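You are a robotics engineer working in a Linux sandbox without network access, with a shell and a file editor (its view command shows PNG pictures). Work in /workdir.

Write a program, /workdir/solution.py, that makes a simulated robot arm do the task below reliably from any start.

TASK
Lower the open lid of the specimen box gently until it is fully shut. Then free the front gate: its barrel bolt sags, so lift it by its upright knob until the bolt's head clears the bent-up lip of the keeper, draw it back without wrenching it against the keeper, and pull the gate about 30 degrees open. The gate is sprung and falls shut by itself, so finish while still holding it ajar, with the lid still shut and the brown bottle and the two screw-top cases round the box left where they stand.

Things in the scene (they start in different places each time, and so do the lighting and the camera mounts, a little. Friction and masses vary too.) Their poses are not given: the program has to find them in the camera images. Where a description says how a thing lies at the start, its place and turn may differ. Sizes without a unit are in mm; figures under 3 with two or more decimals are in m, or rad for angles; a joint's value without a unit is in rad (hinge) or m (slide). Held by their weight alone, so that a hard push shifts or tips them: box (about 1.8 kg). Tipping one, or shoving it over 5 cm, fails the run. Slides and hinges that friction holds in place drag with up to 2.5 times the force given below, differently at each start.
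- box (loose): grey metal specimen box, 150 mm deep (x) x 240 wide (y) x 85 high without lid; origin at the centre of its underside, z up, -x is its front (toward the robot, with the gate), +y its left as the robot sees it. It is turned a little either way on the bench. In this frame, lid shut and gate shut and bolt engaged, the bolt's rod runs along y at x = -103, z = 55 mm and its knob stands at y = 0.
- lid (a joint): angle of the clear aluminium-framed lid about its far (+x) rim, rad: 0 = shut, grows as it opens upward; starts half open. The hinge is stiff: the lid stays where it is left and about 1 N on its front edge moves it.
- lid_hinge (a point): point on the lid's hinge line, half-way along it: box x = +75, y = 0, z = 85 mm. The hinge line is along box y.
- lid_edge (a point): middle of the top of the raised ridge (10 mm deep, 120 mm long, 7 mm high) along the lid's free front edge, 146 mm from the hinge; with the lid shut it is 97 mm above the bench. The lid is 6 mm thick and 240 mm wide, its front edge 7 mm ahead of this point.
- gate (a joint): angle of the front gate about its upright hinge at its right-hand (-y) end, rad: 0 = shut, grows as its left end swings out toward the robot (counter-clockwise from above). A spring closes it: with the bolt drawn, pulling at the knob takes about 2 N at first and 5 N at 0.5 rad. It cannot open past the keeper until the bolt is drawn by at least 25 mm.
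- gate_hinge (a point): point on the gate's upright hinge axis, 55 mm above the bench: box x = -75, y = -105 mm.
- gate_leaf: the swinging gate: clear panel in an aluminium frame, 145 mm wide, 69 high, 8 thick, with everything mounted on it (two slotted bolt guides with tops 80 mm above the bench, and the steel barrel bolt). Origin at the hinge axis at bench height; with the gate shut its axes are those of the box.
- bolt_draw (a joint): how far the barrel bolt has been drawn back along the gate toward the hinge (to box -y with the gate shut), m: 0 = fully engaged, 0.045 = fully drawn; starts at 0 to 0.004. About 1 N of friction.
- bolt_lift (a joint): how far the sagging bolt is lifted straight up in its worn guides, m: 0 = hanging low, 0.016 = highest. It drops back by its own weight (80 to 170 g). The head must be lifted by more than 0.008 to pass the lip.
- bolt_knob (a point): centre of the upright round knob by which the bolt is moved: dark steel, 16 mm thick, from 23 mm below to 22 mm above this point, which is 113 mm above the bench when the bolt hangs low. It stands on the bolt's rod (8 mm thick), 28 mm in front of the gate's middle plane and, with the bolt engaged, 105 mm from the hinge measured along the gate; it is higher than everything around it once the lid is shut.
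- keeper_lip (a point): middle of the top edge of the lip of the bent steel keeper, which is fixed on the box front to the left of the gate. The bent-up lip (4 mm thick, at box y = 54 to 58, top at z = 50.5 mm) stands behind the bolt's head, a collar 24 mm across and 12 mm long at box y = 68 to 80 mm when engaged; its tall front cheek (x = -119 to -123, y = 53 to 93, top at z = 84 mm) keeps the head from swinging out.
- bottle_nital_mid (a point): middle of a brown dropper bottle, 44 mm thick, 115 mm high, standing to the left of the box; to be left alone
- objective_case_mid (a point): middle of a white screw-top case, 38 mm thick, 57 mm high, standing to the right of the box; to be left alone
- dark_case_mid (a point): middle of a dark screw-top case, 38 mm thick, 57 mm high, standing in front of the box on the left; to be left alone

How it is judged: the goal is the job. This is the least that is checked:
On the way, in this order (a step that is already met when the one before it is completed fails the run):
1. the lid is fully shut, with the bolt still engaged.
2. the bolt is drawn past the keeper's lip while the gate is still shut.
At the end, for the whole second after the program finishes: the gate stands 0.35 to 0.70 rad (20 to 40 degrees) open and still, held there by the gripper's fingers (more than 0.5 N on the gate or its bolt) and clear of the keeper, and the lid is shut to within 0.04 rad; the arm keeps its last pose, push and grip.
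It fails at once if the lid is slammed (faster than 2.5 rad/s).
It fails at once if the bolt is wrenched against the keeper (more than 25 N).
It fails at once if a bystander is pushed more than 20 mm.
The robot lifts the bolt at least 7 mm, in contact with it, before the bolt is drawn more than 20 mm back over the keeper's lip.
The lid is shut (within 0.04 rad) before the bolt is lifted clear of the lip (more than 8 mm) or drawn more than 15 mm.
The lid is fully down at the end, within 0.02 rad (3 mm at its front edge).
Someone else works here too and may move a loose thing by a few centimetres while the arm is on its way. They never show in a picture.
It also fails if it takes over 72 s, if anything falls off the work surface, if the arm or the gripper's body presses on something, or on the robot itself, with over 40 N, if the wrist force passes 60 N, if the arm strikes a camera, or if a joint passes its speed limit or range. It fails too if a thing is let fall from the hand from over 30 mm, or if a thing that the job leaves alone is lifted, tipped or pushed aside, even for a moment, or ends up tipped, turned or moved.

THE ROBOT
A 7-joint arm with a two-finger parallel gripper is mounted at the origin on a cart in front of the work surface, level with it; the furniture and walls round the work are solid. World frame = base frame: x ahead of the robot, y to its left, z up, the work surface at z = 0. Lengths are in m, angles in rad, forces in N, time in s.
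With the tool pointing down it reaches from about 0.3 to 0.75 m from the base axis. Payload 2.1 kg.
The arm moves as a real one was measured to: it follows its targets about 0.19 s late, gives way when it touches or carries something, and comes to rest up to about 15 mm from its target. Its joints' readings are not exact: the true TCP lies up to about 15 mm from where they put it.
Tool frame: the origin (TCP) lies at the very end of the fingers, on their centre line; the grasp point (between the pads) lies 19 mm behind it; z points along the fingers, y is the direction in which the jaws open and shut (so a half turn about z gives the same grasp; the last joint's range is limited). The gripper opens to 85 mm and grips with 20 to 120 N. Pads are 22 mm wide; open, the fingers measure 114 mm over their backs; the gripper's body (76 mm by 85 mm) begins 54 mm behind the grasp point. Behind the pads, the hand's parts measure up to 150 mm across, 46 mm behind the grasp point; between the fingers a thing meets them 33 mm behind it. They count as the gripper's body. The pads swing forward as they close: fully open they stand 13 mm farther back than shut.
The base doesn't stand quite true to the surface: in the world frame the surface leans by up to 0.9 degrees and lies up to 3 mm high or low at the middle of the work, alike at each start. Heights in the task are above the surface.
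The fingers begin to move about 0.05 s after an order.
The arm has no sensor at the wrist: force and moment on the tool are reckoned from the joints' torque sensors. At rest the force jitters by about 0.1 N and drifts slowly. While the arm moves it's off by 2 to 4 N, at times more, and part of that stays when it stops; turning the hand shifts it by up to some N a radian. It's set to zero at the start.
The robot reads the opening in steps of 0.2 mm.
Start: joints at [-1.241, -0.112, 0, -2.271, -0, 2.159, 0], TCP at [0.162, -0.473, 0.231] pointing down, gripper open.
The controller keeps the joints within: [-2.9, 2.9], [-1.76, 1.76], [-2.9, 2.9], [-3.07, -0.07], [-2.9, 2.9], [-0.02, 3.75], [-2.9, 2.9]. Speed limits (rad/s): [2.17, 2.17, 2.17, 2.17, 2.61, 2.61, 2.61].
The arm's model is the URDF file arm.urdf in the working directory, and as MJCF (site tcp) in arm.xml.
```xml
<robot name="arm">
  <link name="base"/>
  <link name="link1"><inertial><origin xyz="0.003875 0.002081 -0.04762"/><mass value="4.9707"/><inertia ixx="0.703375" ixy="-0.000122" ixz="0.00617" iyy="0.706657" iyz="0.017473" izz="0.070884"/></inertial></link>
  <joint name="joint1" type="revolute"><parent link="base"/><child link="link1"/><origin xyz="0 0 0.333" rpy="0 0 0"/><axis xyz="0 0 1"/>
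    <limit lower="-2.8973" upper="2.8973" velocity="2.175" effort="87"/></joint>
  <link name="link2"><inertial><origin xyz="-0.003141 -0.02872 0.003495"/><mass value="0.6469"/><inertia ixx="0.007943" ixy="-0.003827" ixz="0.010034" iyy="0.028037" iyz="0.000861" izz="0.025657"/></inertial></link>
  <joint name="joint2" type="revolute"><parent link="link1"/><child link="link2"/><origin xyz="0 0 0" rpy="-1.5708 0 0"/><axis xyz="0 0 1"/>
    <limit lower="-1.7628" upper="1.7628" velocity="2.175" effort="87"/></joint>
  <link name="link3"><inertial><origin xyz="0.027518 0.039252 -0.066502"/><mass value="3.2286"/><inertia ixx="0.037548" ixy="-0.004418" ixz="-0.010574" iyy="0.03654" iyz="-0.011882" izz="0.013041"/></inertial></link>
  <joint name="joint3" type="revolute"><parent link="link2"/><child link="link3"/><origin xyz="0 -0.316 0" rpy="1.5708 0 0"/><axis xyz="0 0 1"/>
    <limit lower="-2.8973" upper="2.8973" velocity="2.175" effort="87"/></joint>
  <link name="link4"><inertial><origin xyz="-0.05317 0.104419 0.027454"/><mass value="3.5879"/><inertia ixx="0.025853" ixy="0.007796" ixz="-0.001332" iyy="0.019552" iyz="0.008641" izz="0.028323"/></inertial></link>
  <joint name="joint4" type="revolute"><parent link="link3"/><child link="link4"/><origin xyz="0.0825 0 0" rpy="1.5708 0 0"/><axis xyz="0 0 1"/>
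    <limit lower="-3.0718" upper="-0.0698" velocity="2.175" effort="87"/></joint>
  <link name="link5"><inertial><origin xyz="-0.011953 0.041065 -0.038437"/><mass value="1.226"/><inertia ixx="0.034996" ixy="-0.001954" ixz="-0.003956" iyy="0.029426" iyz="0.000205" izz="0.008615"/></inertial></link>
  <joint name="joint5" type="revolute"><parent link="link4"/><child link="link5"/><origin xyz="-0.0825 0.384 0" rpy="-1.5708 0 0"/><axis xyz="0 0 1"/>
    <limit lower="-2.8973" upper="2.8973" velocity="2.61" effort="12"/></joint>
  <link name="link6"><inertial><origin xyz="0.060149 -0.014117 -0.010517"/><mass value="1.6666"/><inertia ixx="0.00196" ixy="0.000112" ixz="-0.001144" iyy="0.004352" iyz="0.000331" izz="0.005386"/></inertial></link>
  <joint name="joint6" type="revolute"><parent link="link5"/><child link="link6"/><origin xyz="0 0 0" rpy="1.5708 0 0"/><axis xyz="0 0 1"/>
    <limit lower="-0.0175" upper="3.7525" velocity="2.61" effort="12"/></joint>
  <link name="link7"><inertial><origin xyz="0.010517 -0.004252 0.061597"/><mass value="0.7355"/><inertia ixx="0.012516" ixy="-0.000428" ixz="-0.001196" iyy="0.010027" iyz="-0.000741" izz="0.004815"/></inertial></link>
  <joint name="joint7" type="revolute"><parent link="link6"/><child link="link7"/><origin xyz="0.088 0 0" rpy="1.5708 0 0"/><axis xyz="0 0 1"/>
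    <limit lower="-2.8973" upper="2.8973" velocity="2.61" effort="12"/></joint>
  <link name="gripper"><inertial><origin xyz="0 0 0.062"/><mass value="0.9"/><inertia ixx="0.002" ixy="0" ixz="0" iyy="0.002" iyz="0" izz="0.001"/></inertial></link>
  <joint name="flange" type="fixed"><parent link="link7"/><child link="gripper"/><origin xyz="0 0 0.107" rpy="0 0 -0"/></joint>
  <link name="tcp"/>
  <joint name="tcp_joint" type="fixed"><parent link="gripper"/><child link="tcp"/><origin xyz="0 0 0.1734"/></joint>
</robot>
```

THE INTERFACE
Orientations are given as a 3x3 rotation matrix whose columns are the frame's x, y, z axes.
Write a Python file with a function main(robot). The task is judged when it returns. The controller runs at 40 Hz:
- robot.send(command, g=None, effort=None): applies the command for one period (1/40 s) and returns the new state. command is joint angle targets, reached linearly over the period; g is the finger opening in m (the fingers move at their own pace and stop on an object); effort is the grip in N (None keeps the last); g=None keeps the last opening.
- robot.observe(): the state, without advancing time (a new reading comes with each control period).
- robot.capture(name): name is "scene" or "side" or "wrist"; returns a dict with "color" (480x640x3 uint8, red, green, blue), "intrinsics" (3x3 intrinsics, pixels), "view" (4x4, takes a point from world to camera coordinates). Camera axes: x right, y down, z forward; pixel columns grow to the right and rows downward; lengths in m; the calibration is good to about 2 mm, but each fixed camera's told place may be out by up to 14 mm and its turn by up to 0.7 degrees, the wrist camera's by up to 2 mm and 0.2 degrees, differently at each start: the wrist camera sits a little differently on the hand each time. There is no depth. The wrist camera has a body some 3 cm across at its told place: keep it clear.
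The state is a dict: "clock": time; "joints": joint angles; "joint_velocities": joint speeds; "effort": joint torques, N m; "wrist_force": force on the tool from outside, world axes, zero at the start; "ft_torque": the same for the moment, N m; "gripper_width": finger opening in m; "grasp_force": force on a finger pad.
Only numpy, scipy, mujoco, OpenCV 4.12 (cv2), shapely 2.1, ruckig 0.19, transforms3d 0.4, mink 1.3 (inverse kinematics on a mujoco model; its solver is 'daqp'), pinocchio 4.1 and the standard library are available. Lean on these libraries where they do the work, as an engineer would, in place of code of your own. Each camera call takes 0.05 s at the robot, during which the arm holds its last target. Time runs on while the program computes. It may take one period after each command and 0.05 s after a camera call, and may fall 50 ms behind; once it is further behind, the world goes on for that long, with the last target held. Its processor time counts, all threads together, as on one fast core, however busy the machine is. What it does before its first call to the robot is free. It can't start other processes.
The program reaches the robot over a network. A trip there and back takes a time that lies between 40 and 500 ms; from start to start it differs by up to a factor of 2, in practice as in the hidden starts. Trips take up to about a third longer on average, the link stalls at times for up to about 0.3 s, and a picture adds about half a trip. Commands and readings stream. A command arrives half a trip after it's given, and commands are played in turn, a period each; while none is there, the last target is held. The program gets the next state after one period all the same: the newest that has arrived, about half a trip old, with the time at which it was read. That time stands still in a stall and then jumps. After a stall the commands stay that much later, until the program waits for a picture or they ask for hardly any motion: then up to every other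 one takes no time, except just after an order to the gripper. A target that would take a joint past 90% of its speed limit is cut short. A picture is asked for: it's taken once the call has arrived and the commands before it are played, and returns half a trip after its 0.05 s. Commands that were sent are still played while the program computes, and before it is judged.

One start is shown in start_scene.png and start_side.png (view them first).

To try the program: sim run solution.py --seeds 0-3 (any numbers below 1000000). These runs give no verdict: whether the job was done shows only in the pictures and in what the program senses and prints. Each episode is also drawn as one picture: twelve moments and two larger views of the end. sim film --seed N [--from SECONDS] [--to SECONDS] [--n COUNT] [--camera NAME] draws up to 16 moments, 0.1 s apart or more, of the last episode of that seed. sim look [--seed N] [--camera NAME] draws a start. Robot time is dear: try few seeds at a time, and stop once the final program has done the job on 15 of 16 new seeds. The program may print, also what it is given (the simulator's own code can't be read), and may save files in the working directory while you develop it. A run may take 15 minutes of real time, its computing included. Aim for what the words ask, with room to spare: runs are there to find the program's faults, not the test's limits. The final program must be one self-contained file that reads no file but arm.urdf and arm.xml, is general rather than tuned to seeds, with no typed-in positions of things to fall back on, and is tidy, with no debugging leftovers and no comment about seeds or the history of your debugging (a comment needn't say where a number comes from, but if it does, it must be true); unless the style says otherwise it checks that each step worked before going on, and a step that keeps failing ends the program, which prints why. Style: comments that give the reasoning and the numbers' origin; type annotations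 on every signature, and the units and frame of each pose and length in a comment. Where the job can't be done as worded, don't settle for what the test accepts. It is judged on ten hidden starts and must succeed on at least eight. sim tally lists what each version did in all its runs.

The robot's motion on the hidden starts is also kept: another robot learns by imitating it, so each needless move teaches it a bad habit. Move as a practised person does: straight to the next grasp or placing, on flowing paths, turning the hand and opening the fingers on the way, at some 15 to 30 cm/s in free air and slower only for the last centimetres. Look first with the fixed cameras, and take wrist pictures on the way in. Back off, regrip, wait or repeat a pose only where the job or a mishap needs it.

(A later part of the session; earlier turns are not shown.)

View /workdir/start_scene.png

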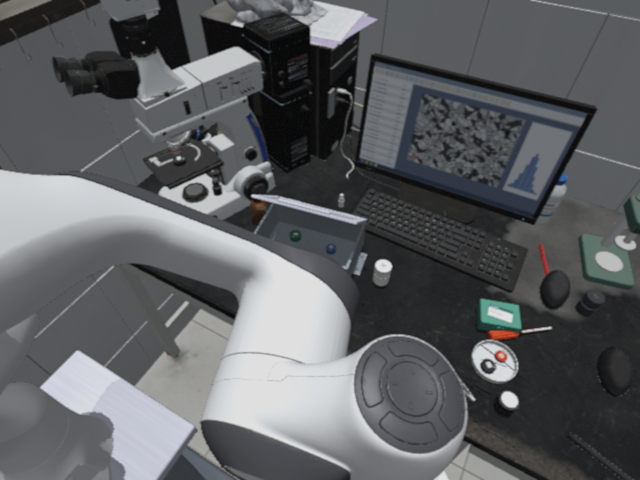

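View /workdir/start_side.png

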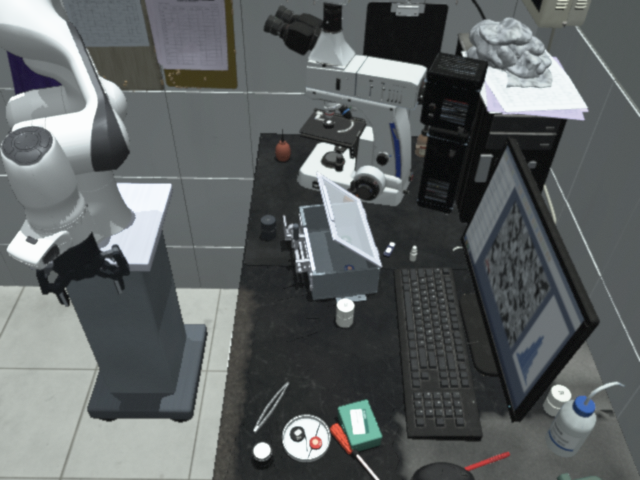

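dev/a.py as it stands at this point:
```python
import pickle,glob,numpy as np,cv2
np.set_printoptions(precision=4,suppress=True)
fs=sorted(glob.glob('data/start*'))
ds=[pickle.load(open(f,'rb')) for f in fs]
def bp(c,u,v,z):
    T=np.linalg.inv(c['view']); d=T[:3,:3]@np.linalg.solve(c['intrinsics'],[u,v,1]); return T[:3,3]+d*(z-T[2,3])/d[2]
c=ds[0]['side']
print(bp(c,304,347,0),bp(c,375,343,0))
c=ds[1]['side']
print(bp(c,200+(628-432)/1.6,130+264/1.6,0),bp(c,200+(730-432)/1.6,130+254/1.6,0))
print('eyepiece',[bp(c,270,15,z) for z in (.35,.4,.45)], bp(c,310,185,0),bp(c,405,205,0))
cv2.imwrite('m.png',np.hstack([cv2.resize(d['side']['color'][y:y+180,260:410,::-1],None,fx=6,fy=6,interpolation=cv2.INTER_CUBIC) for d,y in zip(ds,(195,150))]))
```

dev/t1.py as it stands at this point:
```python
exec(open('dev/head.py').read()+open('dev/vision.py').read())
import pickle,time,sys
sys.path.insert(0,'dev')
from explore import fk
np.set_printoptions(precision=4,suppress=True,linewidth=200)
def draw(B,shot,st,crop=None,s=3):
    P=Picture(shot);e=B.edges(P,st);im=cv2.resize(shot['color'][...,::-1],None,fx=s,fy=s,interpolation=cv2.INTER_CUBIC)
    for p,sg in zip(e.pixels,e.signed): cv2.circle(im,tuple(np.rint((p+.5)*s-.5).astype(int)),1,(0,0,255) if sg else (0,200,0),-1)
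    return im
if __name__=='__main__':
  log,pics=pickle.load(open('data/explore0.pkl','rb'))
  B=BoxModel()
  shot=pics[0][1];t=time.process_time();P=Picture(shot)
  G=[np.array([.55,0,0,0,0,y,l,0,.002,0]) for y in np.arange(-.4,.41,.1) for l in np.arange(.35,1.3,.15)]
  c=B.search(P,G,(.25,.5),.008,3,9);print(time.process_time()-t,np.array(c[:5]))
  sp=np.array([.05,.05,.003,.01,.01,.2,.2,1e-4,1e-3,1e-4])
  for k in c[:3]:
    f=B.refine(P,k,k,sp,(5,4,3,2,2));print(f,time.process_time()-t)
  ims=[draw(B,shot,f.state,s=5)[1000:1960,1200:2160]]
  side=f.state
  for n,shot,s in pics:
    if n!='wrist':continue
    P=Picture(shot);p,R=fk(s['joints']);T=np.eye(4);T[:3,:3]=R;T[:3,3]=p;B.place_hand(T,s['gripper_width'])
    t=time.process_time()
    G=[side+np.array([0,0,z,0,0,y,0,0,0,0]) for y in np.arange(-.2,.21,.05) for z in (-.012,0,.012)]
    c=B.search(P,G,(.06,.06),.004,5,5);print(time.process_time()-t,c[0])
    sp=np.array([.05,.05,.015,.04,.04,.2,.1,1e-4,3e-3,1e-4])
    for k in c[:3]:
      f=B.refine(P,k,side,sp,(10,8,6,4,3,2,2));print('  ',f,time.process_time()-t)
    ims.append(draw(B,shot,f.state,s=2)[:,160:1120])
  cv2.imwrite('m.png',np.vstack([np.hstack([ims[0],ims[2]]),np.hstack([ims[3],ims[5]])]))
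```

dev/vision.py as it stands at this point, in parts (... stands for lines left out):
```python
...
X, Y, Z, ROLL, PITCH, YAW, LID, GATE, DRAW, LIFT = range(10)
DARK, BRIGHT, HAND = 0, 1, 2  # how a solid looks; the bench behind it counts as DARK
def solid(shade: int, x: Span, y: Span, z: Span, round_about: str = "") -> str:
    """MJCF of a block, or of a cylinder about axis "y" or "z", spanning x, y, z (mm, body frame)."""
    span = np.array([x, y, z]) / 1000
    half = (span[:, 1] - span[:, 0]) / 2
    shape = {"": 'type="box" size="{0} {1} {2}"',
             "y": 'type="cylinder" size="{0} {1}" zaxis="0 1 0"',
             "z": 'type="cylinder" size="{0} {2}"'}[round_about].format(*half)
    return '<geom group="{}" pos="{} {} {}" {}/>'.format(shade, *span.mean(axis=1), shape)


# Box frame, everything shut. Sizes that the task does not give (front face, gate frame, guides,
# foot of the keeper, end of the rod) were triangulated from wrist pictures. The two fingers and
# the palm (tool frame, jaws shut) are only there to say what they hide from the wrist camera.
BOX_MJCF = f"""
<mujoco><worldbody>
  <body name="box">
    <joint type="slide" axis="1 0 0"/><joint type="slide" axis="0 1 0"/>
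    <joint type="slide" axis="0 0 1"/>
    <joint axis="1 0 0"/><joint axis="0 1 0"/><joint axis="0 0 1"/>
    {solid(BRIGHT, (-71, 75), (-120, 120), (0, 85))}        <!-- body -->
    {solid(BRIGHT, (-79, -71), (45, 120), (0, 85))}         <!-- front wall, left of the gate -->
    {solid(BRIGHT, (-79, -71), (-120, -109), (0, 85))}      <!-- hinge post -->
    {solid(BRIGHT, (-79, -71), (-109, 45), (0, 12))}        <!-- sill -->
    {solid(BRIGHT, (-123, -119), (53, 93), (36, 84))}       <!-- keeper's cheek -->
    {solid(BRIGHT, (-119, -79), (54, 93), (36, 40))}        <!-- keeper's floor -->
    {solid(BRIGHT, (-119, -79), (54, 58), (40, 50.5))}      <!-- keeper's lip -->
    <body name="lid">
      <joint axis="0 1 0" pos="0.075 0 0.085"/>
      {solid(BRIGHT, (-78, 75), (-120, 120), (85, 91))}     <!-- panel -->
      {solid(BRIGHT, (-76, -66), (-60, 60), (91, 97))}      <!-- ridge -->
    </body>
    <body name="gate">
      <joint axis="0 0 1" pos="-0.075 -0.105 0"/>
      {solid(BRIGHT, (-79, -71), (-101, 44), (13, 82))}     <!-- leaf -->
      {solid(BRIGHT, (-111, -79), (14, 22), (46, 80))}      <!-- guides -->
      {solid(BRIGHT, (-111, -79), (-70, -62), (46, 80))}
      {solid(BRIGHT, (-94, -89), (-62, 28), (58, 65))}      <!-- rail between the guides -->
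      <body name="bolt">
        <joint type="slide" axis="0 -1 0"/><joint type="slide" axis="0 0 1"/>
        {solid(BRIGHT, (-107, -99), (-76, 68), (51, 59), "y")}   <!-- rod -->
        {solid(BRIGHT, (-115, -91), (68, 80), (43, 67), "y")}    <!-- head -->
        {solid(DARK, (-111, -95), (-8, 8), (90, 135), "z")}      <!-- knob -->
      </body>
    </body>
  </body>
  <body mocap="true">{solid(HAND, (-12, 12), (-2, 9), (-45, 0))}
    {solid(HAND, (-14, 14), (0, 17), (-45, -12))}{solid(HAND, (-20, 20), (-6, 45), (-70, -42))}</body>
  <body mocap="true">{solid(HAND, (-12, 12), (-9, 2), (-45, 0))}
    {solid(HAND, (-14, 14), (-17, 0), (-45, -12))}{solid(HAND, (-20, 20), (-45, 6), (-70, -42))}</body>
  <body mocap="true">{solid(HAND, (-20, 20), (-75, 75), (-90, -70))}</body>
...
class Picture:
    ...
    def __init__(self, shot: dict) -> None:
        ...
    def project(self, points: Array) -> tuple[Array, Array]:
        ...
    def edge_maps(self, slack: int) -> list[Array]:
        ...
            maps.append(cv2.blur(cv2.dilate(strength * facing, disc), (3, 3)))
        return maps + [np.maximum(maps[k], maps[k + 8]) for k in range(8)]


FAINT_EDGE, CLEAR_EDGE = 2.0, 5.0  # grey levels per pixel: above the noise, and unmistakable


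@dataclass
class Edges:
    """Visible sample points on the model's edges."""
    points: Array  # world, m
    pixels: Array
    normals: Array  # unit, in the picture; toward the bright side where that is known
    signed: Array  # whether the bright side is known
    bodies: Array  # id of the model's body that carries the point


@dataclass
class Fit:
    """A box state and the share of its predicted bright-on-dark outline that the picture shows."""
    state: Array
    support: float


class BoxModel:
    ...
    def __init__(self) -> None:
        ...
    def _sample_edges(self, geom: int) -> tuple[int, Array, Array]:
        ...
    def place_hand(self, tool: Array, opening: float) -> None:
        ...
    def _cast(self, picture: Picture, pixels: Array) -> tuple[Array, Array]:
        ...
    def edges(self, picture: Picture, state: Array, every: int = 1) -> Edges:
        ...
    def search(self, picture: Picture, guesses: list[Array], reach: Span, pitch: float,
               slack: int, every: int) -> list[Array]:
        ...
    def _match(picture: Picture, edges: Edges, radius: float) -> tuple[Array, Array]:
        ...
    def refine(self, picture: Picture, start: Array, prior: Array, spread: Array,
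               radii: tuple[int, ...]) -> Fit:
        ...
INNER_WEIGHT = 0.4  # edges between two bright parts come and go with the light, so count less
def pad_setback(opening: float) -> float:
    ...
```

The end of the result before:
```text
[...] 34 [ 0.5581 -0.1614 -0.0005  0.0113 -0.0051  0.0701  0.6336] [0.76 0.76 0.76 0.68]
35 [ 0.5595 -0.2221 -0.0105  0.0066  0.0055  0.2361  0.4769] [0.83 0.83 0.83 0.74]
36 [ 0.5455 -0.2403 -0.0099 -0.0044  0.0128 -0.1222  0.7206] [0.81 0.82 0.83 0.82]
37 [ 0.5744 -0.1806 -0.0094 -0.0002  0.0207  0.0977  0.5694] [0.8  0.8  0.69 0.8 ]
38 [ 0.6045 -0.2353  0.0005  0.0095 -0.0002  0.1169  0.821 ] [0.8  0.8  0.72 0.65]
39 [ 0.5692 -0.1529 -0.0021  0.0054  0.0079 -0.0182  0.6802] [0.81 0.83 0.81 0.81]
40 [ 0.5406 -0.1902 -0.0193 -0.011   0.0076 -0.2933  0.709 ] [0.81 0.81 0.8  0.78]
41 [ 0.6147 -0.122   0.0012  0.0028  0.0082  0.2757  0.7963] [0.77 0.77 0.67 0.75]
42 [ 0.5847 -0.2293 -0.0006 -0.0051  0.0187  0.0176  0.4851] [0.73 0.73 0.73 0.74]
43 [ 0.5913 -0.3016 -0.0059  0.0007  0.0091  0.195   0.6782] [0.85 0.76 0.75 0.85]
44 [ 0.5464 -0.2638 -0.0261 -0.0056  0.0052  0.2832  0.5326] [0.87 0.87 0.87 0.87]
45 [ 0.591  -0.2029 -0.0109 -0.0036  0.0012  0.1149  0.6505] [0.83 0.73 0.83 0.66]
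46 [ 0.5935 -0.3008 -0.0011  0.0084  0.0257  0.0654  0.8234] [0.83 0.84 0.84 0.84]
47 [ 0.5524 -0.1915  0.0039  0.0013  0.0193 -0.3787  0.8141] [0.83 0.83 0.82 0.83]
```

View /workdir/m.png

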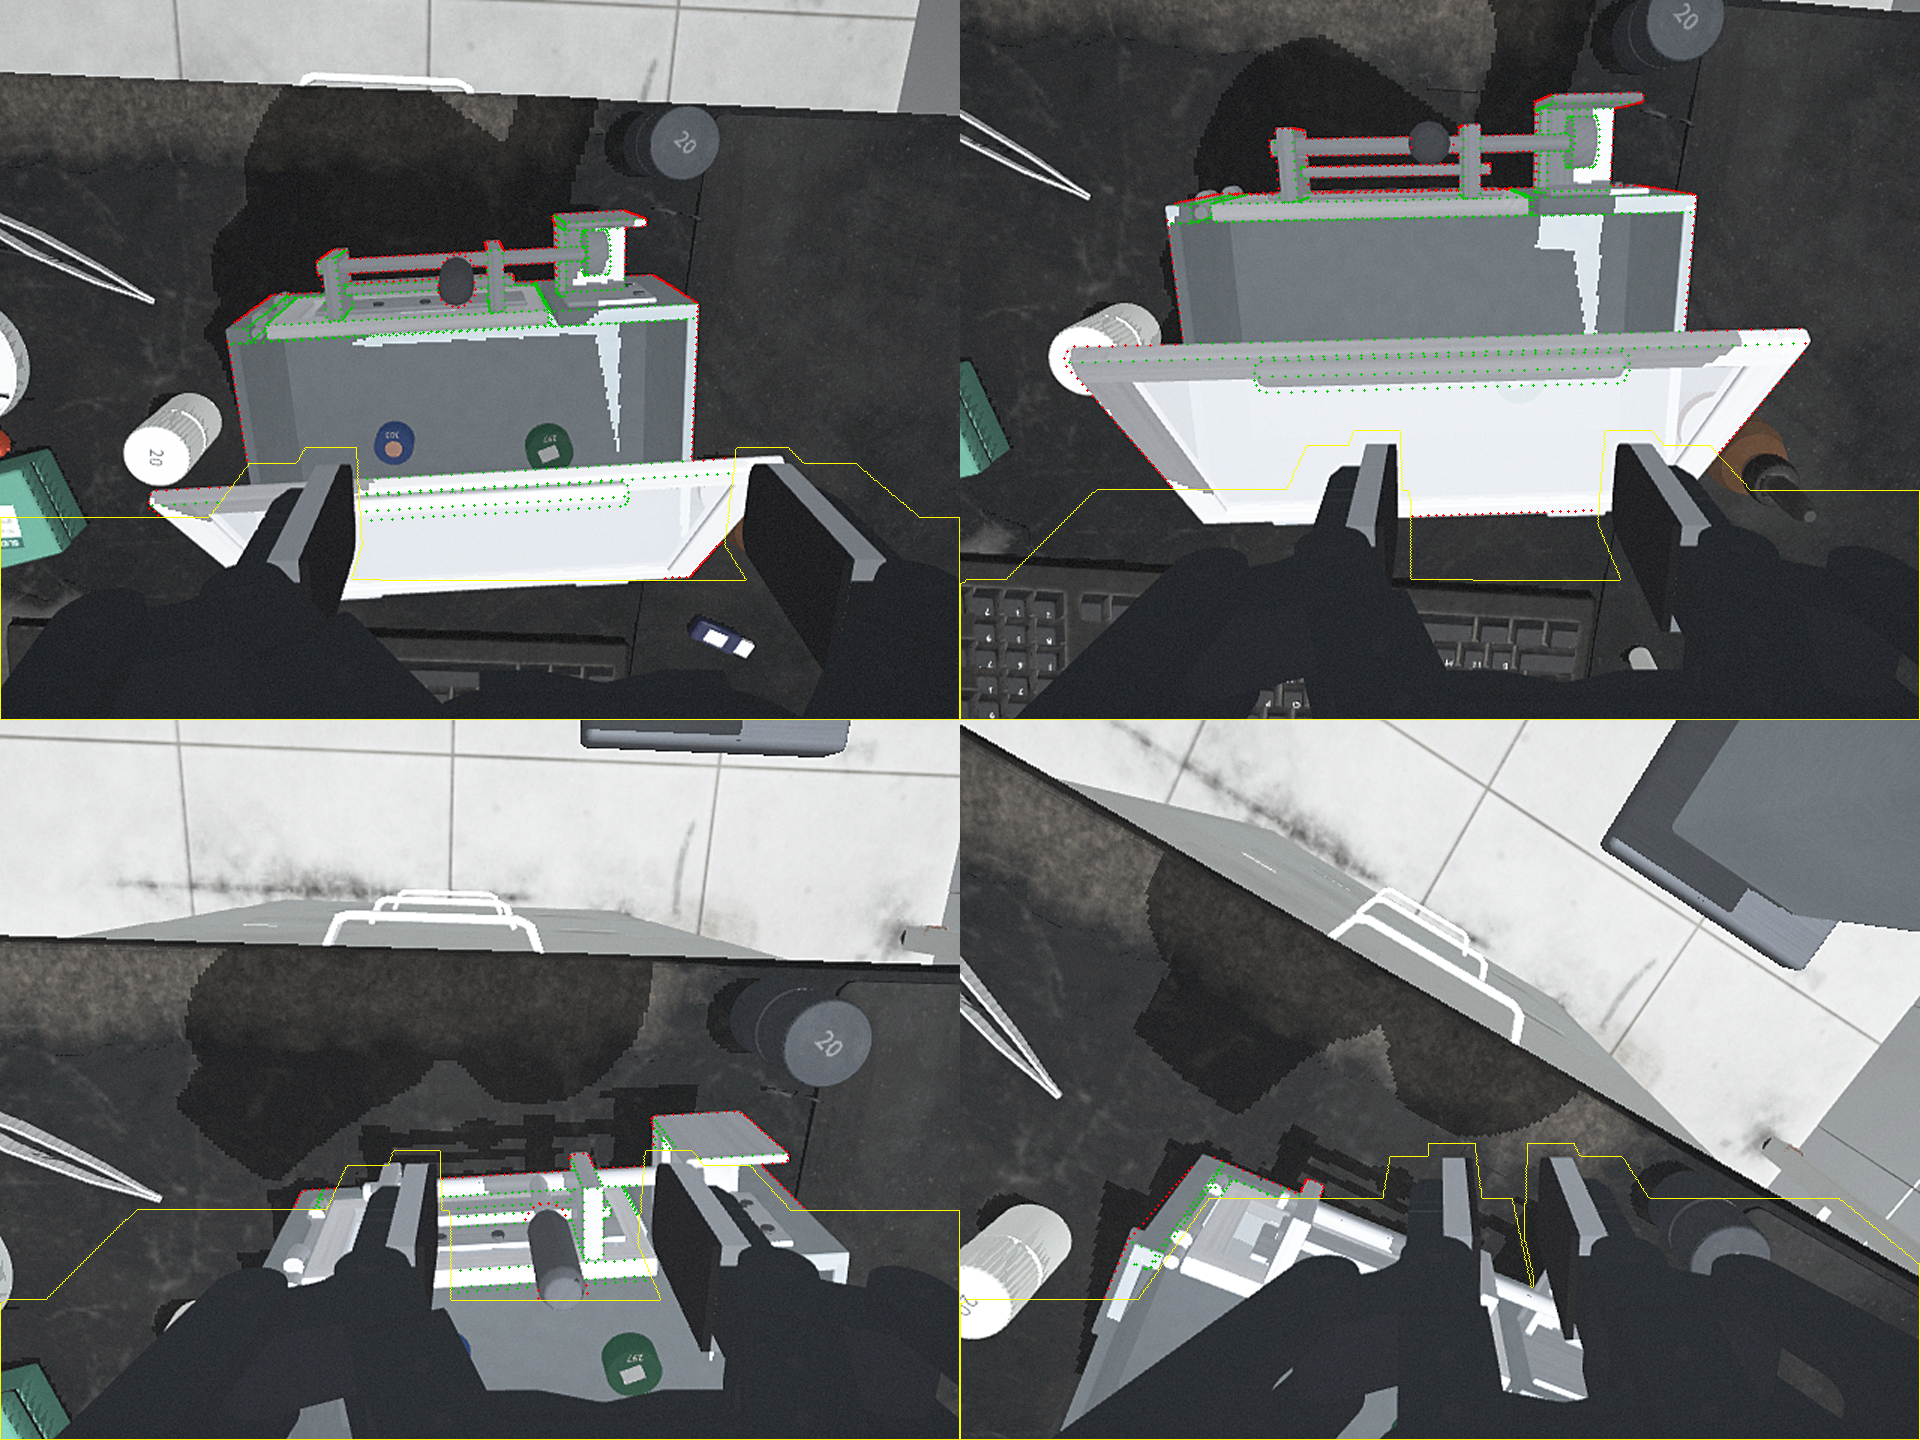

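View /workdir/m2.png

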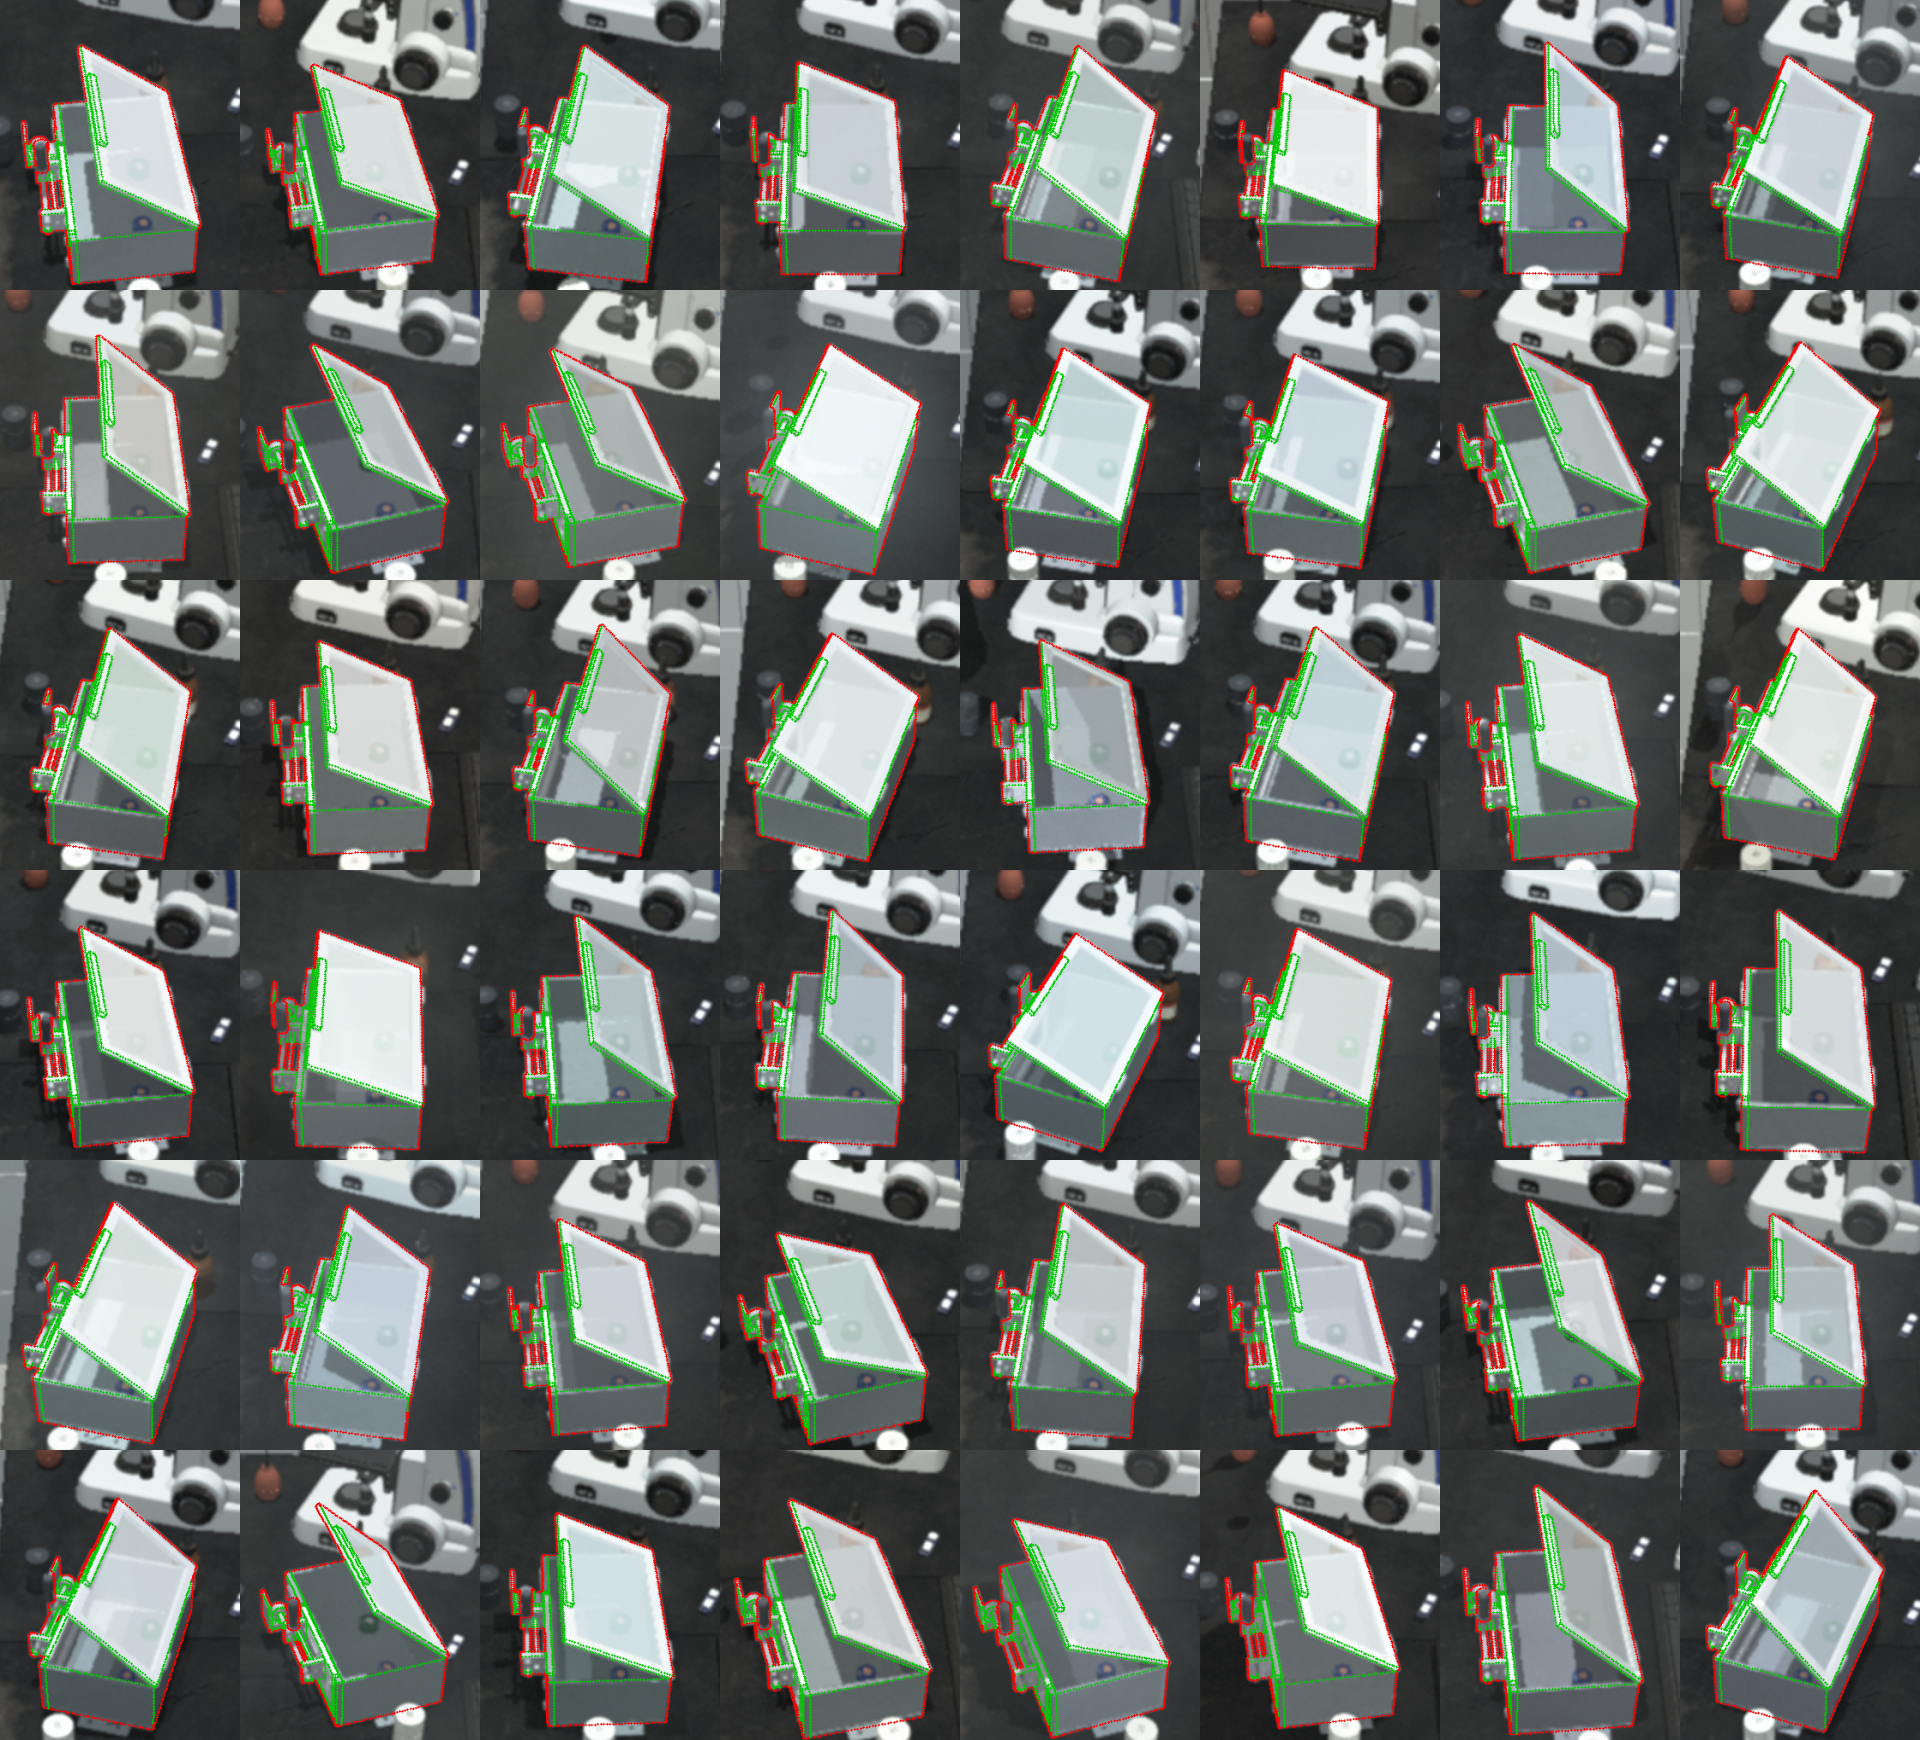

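```bash
cd /workdir; export OMP_NUM_THREADS=1 OPENBLAS_NUM_THREADS=1
python - <<'E'
s=open('dev/vision.py').read()
s=s.replace('(-20, 20), (-6, 45), (-70, -42)','(-9, 9), (-6, 45), (-70, -42)').replace('(-20, 20), (-45, 6), (-70, -42)','(-9, 9), (-45, 6), (-70, -42)').replace('(-20, 20), (-75, 75), (-90, -70)','(-12, 12), (-75, 75), (-85, -70)').replace('(-14, 14)','(-12, 12)')
s=s.replace('@dataclass\nclass Edges:','class Edges(NamedTuple):').replace('@dataclass\nclass Fit:','class Fit(NamedTuple):')
open('dev/vision.py','w').write(s)
E
cat > dev/head.py <<'E'
"""Shut the specimen box's lid, lift and draw its bolt, and hold its gate 30 degrees open.

The side camera finds the box. The hand goes above the lid, takes a wrist picture and sweeps the
lid down with its fingertips. A second wrist picture, taken while they rest on the lid, confirms
that and places the knob. One grip on the knob then does the lift, the draw and the pull.

Units are m, rad, N and s unless stated. "World" is the base frame as the joint readings give it;
"box frame" is the task's: origin under the box's centre, -x toward the gate, z up.
"""
import itertools
from typing import Any, Callable, NamedTuple

import cv2
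import mink
import mujoco
import numpy as np
import ruckig
from scipy.interpolate import BSpline, CubicSpline
from scipy.spatial.transform import Rotation

Array = np.ndarray
Span = tuple[float, float]

cv2.setNumThreads(1)  # all threads' time is charged, so more of them gain nothing


class StepFailed(Exception):
    """A step of the job could not be done; the message says why."""


E
cat > dev/motion.py <<'E'


# --------------------------------------------------------------------------------------------
# Moving the arm
# --------------------------------------------------------------------------------------------

PERIOD = 1 / 40
DOWN = Rotation.from_euler("x", np.pi)  # tool pointing down, jaws along y, camera toward -x

# The arm behaves like a spring and damper at the flange plus one in each joint, with dry friction
# in the joints. These figures were fitted to logged free motions. Left alone, the friction
# swallows half of a 12 mm lift, so the targets are led by the deflection the motion will need.
FLANGE_STIFFNESS = np.repeat([400.0, 15.0], 3)  # N/m, N m/rad
FLANGE_DAMPING = np.repeat([35.0, 1.8], 3)  # N s/m, N m s/rad
JOINT_STIFFNESS = np.array([40.0, 30, 50, 25, 35, 25, 10])  # N m/rad
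JOINT_DAMPING = np.array([4.7, 7.8, 5.0, 5.9, 3.0, 2.3, 1.2])  # N m s/rad
FRICTION_FORWARD = np.array([0.45, 0.35, 0.05, 1.16, 0.5, 0.57, 0.41])  # N m
FRICTION_BACKWARD = np.array([-1.15, -1.78, -0.92, -0.70, -0.5, -0.64, -0.36])  # N m
FRICTION_REVERSAL = 0.002  # rad of joint travel over which the friction lead changes sides

FORCE_LIMIT = 15.0  # N of change within a move: above the reading's error, below the keeper's 25


class Arm:
    """Streams smooth tool paths to the robot.

    A waypoint is nine numbers in the world frame: the TCP (m), the hand's turn away from DOWN
    (rad, about x, y, z as in a box state) and the force the hand is to exert there (N).
    """

    def __init__(self, robot: Any) -> None:
        self.robot = robot
        self.model = mujoco.MjModel.from_xml_path("arm.xml")
        self.data = mujoco.MjData(self.model)
        self.state = robot.observe()
        self.joints = np.array(self.state["joints"])  # where the plan has the arm now
        self.target = self.joints.copy()  # what was last sent to get it there
        self.friction = np.zeros(7)
        self.ik = mink.Configuration(self.model, self.joints)
        self.ik_tool = mink.FrameTask("tcp", "site", position_cost=1.0, orientation_cost=0.5)
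        self.ik_limits = [mink.ConfigurationLimit(self.model)]
        tool = self.tool()
        turn = (Rotation.from_matrix(tool[:3, :3]) * DOWN.inv()).as_euler("XYZ")
        self.waypoint = np.r_[tool[:3, 3], turn, 0, 0, 0]

    def tool(self) -> Array:
        """The tool's pose (4x4, world, m) by the newest joint readings."""
        self.data.qpos[:] = self.state["joints"]
        mujoco.mj_kinematics(self.model, self.data)
        pose = np.eye(4)
        pose[:3, :3], pose[:3, 3] = self.data.site("tcp").xmat.reshape(3, 3), self.data.site("tcp").xpos
        return pose

    def tcp(self) -> Array:
        """The TCP (world, m) by the newest joint readings."""
        return self.tool()[:3, 3]

    def _solve(self, waypoint: Array) -> Array:
        """Joint angles (rad) for a waypoint close to the one solved before."""
        turn = mink.SO3.from_matrix((Rotation.from_euler("XYZ", waypoint[3:6]) * DOWN).as_matrix())
        self.ik_tool.set_target(mink.SE3.from_rotation_and_translation(turn, waypoint[:3]))
        for _ in range(2):
            velocity = mink.solve_ik(self.ik, [self.ik_tool], PERIOD, "daqp", damping=1e-6, limits=self.ik_limits)
            self.ik.integrate_inplace(velocity, PERIOD)
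        return self.ik.q

    def _lead(self, before: Array, now: Array, after: Array, force: Array) -> Array:
        """The target (rad) that carries the arm through three successive joint poses (rad) while it
        exerts a force (N, world)."""
        model, data = self.model, self.data
        band = FRICTION_FORWARD - FRICTION_BACKWARD
        self.friction = np.clip(self.friction + band * (after - now) / FRICTION_REVERSAL,
                                FRICTION_BACKWARD, FRICTION_FORWARD)
        data.qpos[:] = now
        mujoco.mj_forward(model, data)
        flange, tip, inertial = np.zeros((6, 7)), np.zeros((3, 7)), np.zeros(7)
        mujoco.mj_jacBody(model, data, flange[:3], flange[3:], model.body("gripper").id)
        mujoco.mj_jacSite(model, data, tip, None, model.site("tcp").id)
        mujoco.mj_mulM(model, data, inertial, (after - 2 * now + before) / PERIOD ** 2)
        stiffness = flange.T * FLANGE_STIFFNESS @ flange + np.diag(JOINT_STIFFNESS)
        damping = flange.T * FLANGE_DAMPING @ flange + np.diag(JOINT_DAMPING)
        torque = inertial + damping @ (after - before) / (2 * PERIOD) + self.friction + tip.T @ force
        return now + np.linalg.solve(stiffness, torque)

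    def _timed_path(self, waypoints: list[Array], speed: float, acceleration: float) -> Array:
        """One waypoint per period along a B-spline that rounds off the corners of the given ones."""
        control = np.array([self.waypoint, *waypoints])
        degree = min(3, len(control) - 1)
        knots = np.r_[np.zeros(degree), np.linspace(0, 1, len(control) - degree + 1), np.ones(degree)]
        dense = BSpline(knots, control, degree)(np.linspace(0, 1, 200))
        steps = np.diff(dense[:, :6], axis=0) * np.repeat([1.0, 0.1], 3)  # a radian counts as 0.1 m
        length = np.r_[0, np.cumsum(np.linalg.norm(steps, axis=1) + 1e-7)]
        plan, profile = ruckig.InputParameter(1), ruckig.Trajectory(1)
        plan.target_position = [length[-1]]
        plan.max_velocity, plan.max_acceleration, plan.max_jerk = [speed], [acceleration], [6 * acceleration]
        ruckig.Ruckig(1).calculate(plan, profile)
        times = np.linspace(0, profile.duration, int(profile.duration / PERIOD) + 2)[1:]
        return CubicSpline(length, dense)([profile.at_time(t)[0][0] for t in times])

    def move(self, waypoints: list[Array], speed: float, acceleration: float,
             opening: float | None = None) -> bool:
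        """Follow the waypoints (m/s, m/s^2), setting the jaws (m) on the way.

        Returns False if it stopped short because the hand met something.
        """
        path = self._timed_path(waypoints, speed, acceleration)
        unloaded = self.state["wrist_force"] + self.waypoint[6:]
        before, now = self.joints, self._solve(path[0])
        for waypoint, following in zip([*path, path[-1]], [*path[1:], path[-1], path[-1]]):
            after = self._solve(following)
            self.target = self._lead(before, now, after, waypoint[6:])
            self.state = self.robot.send(self.target, opening)
            self.waypoint, self.joints, before, now = waypoint, now, now, after
            if np.linalg.norm(self.state["wrist_force"] - unloaded) > FORCE_LIMIT:
                return False
        return True

    def wait(self, done: Callable[[], bool], timeout: float) -> bool:
        """Hold the pose until the readings, which come late, show done(); False if they don't."""
        deadline = self.state["clock"] + timeout
        while not done():
            if self.state["clock"] > deadline:
                return False
            self.state = self.robot.send(self.target)
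        return True

    def grip(self, opening: float, effort: float) -> None:
        """Order the jaws to an opening (m) with a grip force (N)."""
        self.state = self.robot.send(self.target, opening, effort)

    def picture(self, camera: str) -> Picture:
        """A picture taken after every command sent so far has been played."""
        shot = self.robot.capture(camera)
        self.state = self.robot.observe()
        return Picture(shot)


# --------------------------------------------------------------------------------------------
# The job
# --------------------------------------------------------------------------------------------

# From the task's description; box frame, m.
LID_HINGE = np.array([0.075, 0, 0.085])
LID_LENGTH, LID_THICKNESS = 0.153, 0.006
GATE_HINGE = np.array([-0.075, -0.105, 0])
KNOB_X, KNOB_THICKNESS = -0.103, 0.016
PAD_HALF_WIDTH = 0.011

OPENING = 0.046  # m: one setting both pushes the lid and passes the knob with 15 mm on each side
GRIP = 40.0  # N: eight times the gate's pull
PUSH_RADIUS = 0.115  # m from the lid's hinge: good leverage, yet 26 mm short of the ridge
GRASP_HEIGHT = 0.107  # m, TCP in the box frame: 10 mm over the ridge, 28 mm of knob in the pads
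LIFT_HEIGHT = 0.0135  # m: 8 mm is needed; if the stop at 16 mm is met, the soft arm just gives
DRAW_LENGTH = 0.038  # m: the head leaves the cheek at 27 mm and the bolt's travel ends at 45 mm
GATE_ANGLE = np.radians(30)
BOLT_WEIGHT = 1.2  # N, middle of the stated range

MIN_SUPPORT = 0.6
ATTEMPTS = 3
LATE = 1.0  # s: a slow round trip of the network plus a stall


class Job:
    """The steps of the task, and what is known of the box between them."""

    def __init__(self, robot: Any) -> None:
        self.model = BoxModel()
        self.arm = Arm(robot)
        # The joint readings' errors make the box look tilted by a degree or two to the wrist
        # camera. It is really the hand that is tilted, so paths are laid out in an upright frame
        # (origin, yaw) that agrees with the last picture at the TCP, and only the hand is turned
        # by the tilt.
        self.box = np.zeros(10)  # box state, with the upright frame's origin (world, m)

    def upright(self) -> Rotation:
        """The turn from the upright box frame to the world."""
        return Rotation.from_euler("z", self.box[YAW])

    def tcp_in_box(self) -> Array:
        """The TCP (box frame, m) by the newest joint readings."""
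        return self.upright().inv().apply(self.arm.tcp() - self.box[:3])

    def waypoint(self, point: Array, force: Array = np.zeros(3), turn: float = 0.0) -> Array:
        """The arm's waypoint for a TCP (m), force (N) and turn about z (rad) in the box frame."""
        return np.r_[self.box[:3] + self.upright().apply(point), self.box[ROLL:YAW + 1] + (0, 0, turn),
                     self.upright().apply(force)]

    def tilt_shift(self, state: Array) -> Array:
        """From the upright frame's origin to the tilted one's (world, m), both agreeing at the TCP."""
        lever = self.arm.tcp() - state[:3]
        return lever - Rotation.from_euler("XY", state[ROLL:YAW]).apply(lever)

    # ---- looking

    def find_box(self) -> None:
        """Search the side picture for the box, anywhere the arm can reach on the bench."""
        spread = np.array([0.05, 0.05, 0.003, 0.01, 0.01, 0.2, 0.2, 1e-4, 1e-3, 1e-4])
        guesses = [np.array([0.55, 0, 0, 0, 0, yaw, lid, 0, 0.002, 0])
                   for yaw in np.linspace(-0.5, 0.5, 11) for lid in np.linspace(0.3, 1.1, 5)]
        for _ in range(ATTEMPTS):
            picture = self.arm.picture("side")
            self.model.place_hand(self.arm.tool(), self.arm.state["gripper_width"])
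            found = self.model.search(picture, guesses, (0.25, 0.5), pitch=0.008, slack=3, every=11)
            fit = max((self.model.refine(picture, state, state, spread, (5, 4, 3, 2, 2)) for state in found[:4]),
                      key=lambda fit: fit.support)
            print("side", fit)
            if fit.support > MIN_SUPPORT:
                self.box = fit.state
                self.box[ROLL:YAW] = 0
                return
        raise StepFailed(f"the side camera does not show the box (outline support {fit.support:.2f})")

    def look(self, spread: Array, search: bool) -> bool:
        """Correct the box state from a wrist picture; False if the picture does not bear it out."""
        picture = self.arm.picture("wrist")
        self.model.place_hand(self.arm.tool(), self.arm.state["gripper_width"])
        prior = self.box.copy()
        prior[:3] += self.tilt_shift(prior)
        starts = [prior]
        if search:
            guesses = [prior + [0, 0, z, 0, 0, yaw, 0, 0, 0, 0]
                       for z in spread[Z] * np.array([-1, 0, 1]) for yaw in np.linspace(-0.2, 0.2, 9)]
            starts += self.model.search(picture, guesses, (0.07, 0.07), pitch=0.004, slack=5, every=7)[:3]
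        fit = max((self.model.refine(picture, start, prior, spread, (12, 9, 6, 4, 3, 2, 2)) for start in starts),
                  key=lambda fit: fit.support)
        print("wrist", self.arm.state["clock"], fit, "moved", fit.state - prior)
        if fit.support < MIN_SUPPORT:
            return False
        self.box = fit.state
        self.box[:3] -= self.tilt_shift(fit.state)
        print("  tcp in box", self.tcp_in_box(), self.arm.state["wrist_force"])
        return True

    # ---- the lid

    def on_lid(self, angle: float) -> Array:
        """The TCP (box frame, m) that rests the fingertips' near edge on the lid at an angle (rad)."""
        touch = LID_HINGE + Rotation.from_euler("y", angle).apply((-PUSH_RADIUS, 0, LID_THICKNESS))
        return touch + (PAD_HALF_WIDTH, 0, -pad_setback(OPENING))

    def shut_lid(self) -> None:
        top = LID_HINGE[2] + LID_LENGTH * np.sin(self.box[LID])
        hover = np.array([-0.02, 0, top + 0.05])
        above = self.waypoint(hover)
        midway = (self.arm.waypoint + above) / 2
        midway[2] = max(above[2], midway[2])
        self.arm.move([midway, above], 0.3, 0.8, OPENING)
        if not self.look(np.array([0.05, 0.05, 0.012, 0.03, 0.03, 0.2, 0.05, 1e-4, 0.003, 1e-4]), True):
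            raise StepFailed("lost")
        angle = self.box[LID]
        hook = self.on_lid(angle + 0.22)
        path = [self.waypoint(np.array([hook[0], 0, top + 0.035])), self.waypoint(hook)]
        for a in np.linspace(angle, 0.1, 6):
            path.append(self.waypoint(self.on_lid(a), -2.0 * np.array([np.sin(a), 0, np.cos(a)])))
        path.append(self.waypoint(self.on_lid(-0.02), np.array([0, 0, -6.0])))
        self.arm.move(path, 0.15, 0.25)
        self.box[LID] = 0
        if not self.look(np.array([0.05, 0.05, 0.004, 0.01, 0.01, 0.2, 0.05, 1e-4, 0.003, 1e-4]), True):
            raise StepFailed("lost")

    def grasp_knob(self) -> None:
        knob = np.array([KNOB_X, -self.box[DRAW], GRASP_HEIGHT])
        here = self.tcp_in_box()
        self.arm.move([self.waypoint(np.array([here[0], knob[1], GRASP_HEIGHT + 0.004])),
                       self.waypoint(np.array([here[0] - 0.025, knob[1], GRASP_HEIGHT + 0.004])),
                       self.waypoint(knob)], 0.15, 0.4)
        print("arrived", self.arm.wait(lambda: np.linalg.norm(self.tcp_in_box() - knob) < 0.004, LATE), self.tcp_in_box())
        self.arm.grip(0.0, GRIP)
        self.arm.wait(lambda: self.arm.state["grasp_force"] > GRIP / 2, 2 * LATE)
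        print("grip", self.arm.state["clock"], self.arm.state["gripper_width"], self.tcp_in_box())

    def draw_bolt(self) -> None:
        held = self.tcp_in_box()
        lifted = held + (0, 0, LIFT_HEIGHT)
        self.arm.move([self.waypoint(lifted, np.array([0, 0, BOLT_WEIGHT]))], 0.05, 0.25)
        print("lift", self.arm.wait(lambda: self.tcp_in_box()[2] - held[2] > 0.011, LATE), self.tcp_in_box() - held)
        drawn = lifted - (0, DRAW_LENGTH - self.box[DRAW], 0)
        self.arm.move([self.waypoint(drawn, np.array([0, -1.5, BOLT_WEIGHT]))], 0.06, 0.25)
        self.box[DRAW], self.box[LIFT] = DRAW_LENGTH, LIFT_HEIGHT
        self.look(np.array([0.005, 0.005, 0.003, 0.01, 0.01, 0.02, 0.01, 0.02, 0.005, 0.003]), False)

    def open_gate(self) -> None:
        lever = self.tcp_in_box() - GATE_HINGE
        path = []
        for a in np.linspace(0, GATE_ANGLE, 7)[1:]:
            swung = Rotation.from_euler("z", a).apply(lever)
            along = np.cross((0, 0, 1), swung) / np.linalg.norm(swung[:2])
            path.append(self.waypoint(GATE_HINGE + swung, (2 + 6 * a) * along + (0, 0, BOLT_WEIGHT), a))
        self.arm.move(path, 0.08, 0.25)
        self.box[GATE] = GATE_ANGLE
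        self.look(np.array([0.005, 0.005, 0.003, 0.01, 0.01, 0.02, 0.01, 0.05, 0.005, 0.003]), False)


def main(robot: Any) -> None:
    """Do the task; if a step cannot be done, stop where the arm is and say why."""
    np.set_printoptions(precision=4, suppress=True, linewidth=200)
    job = Job(robot)
    try:
        job.find_box()
        job.shut_lid()
        job.grasp_knob()
        job.draw_bolt()
        job.open_gate()
    except StepFailed as failure:
        print(f"Stopped: {failure}")
E
cat > dev/rec.py <<'E'

import pickle,time,os
_main=main
class Rec:
    def __init__(s,r): s.r=r; s.log=[]; s.pics=[]; s.job=None
    def observe(s): return s.r.observe()
    def send(s,c,g=None,effort=None):
        st=s.r.send(c,g,effort); s.log.append((np.array(c),s.job.arm.waypoint.copy(),st,s.job.box.copy())); return st
    def capture(s,n):
        c=s.r.capture(n); s.pics.append((n,c,s.r.observe(),s.job.box.copy(),len(s.log))); return c
_init=Job.__init__
def _i(self,robot): _init(self,robot); robot.job=self
Job.__init__=_i
def main(robot):
    r=Rec(robot)
    try:
        _main(r)
        st=r.log[-1][0]
        for i in range(12): r.send(st)
        r.capture('side'); r.capture('scene')
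    finally:
        import zlib
        k=zlib.crc32(np.round(r.pics[0][1]['view'],6).tobytes())
        print('REC',k)
        pickle.dump((r.log,r.pics,r.job.box),open(f'data/run_{k}.pkl','wb'))
E
cat > dev/build.sh <<'E'
cat dev/head.py dev/vision.py dev/motion.py > solution.py; cat solution.py dev/rec.py > dev/recorded.py
E
sh dev/build.sh; sim run dev/recorded.py --seeds 0
```

```text
seed 0: ran (13.21 s, 0.7 s of it while the program computed)
  peaks (forces smoothed over 0.04 s; joint_speed as a share of its limit): {'wrist_N': 15.01, 'joint_speed': 0.28}
  printed:
    side Fit(state=array([ 0.5632, -0.2922, -0.0002,  0.0017,  0.0006,  0.0893,  0.6928,  0.    ,  0.002 , -0.    ]), support=0.8102086408316451)
    wrist 2.8833 Fit(state=array([ 0.5772, -0.3071,  0.0092, -0.0326, -0.0169,  0.086 ,  0.6998, -0.    ,  0.0014, -0.    ]), support=0.8783505154639175) moved [ 0.0141 -0.0149  0.0095 -0.0326 -0.0169 -0.0033  0.007  -0.     -0.0006 -0.    ]
      tcp in box [-0.0289  0.0104  0.2247] [-5.106  -2.3307 -1.5504]
    wrist 5.3667 Fit(state=array([ 0.5791, -0.3013,  0.0082, -0.0305, -0.0255,  0.0915,  0.0143,  0.    ,  0.0017,  0.    ]), support=0.8706286973920185) moved [ 0.0041  0.0014 -0.0003  0.0021 -0.0086  0.0055  0.0143  0.      0.0004  0.    ]
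      tcp in box [-0.0285  0.0012  0.0894] [-6.4572 -1.6969  9.1655]
    arrived True [-0.1003 -0.0041  0.1082]
    grip 7.15 0.014454000000000002 [-0.1042 -0.0038  0.1073]
    lift True [-0.0004 -0.0001  0.011 ]
    wrist 9.325 Fit(state=array([ 0.5784, -0.3027,  0.0075, -0.033 , -0.024 ,  0.0901,  0.0158, -0.0027,  0.037 ,  0.0141]), support=0.9337748344370861) moved [-0.0015 -0.0004 -0.0009 -0.0025  0.0016 -0.0014  0.0015 -0.0027 -0.001   0.0006]
      tcp in box [-0.1037 -0.0398  0.1214] [-7.0036 -1.4208 -2.1646]
    wrist 10.95 Fit(state=array([ 0.5757, -0.3058,  0.0058, -0.032 , -0.0265,  0.0861,  0.0145,  0.5048,  0.0391,  0.0148]), support=0.7115384615384616) moved [-0.0027 -0.003  -0.0013  0.001  -0.0026 -0.0039 -0.0012 -0.0188  0.0021  0.0006]
      tcp in box [-0.1323 -0.064   0.124 ] [-4.0032 -1.154  -1.3653]
    REC 3950035411
seed 0 drawn, picture: /workdir/pics/film_4_0.png
1 run
```

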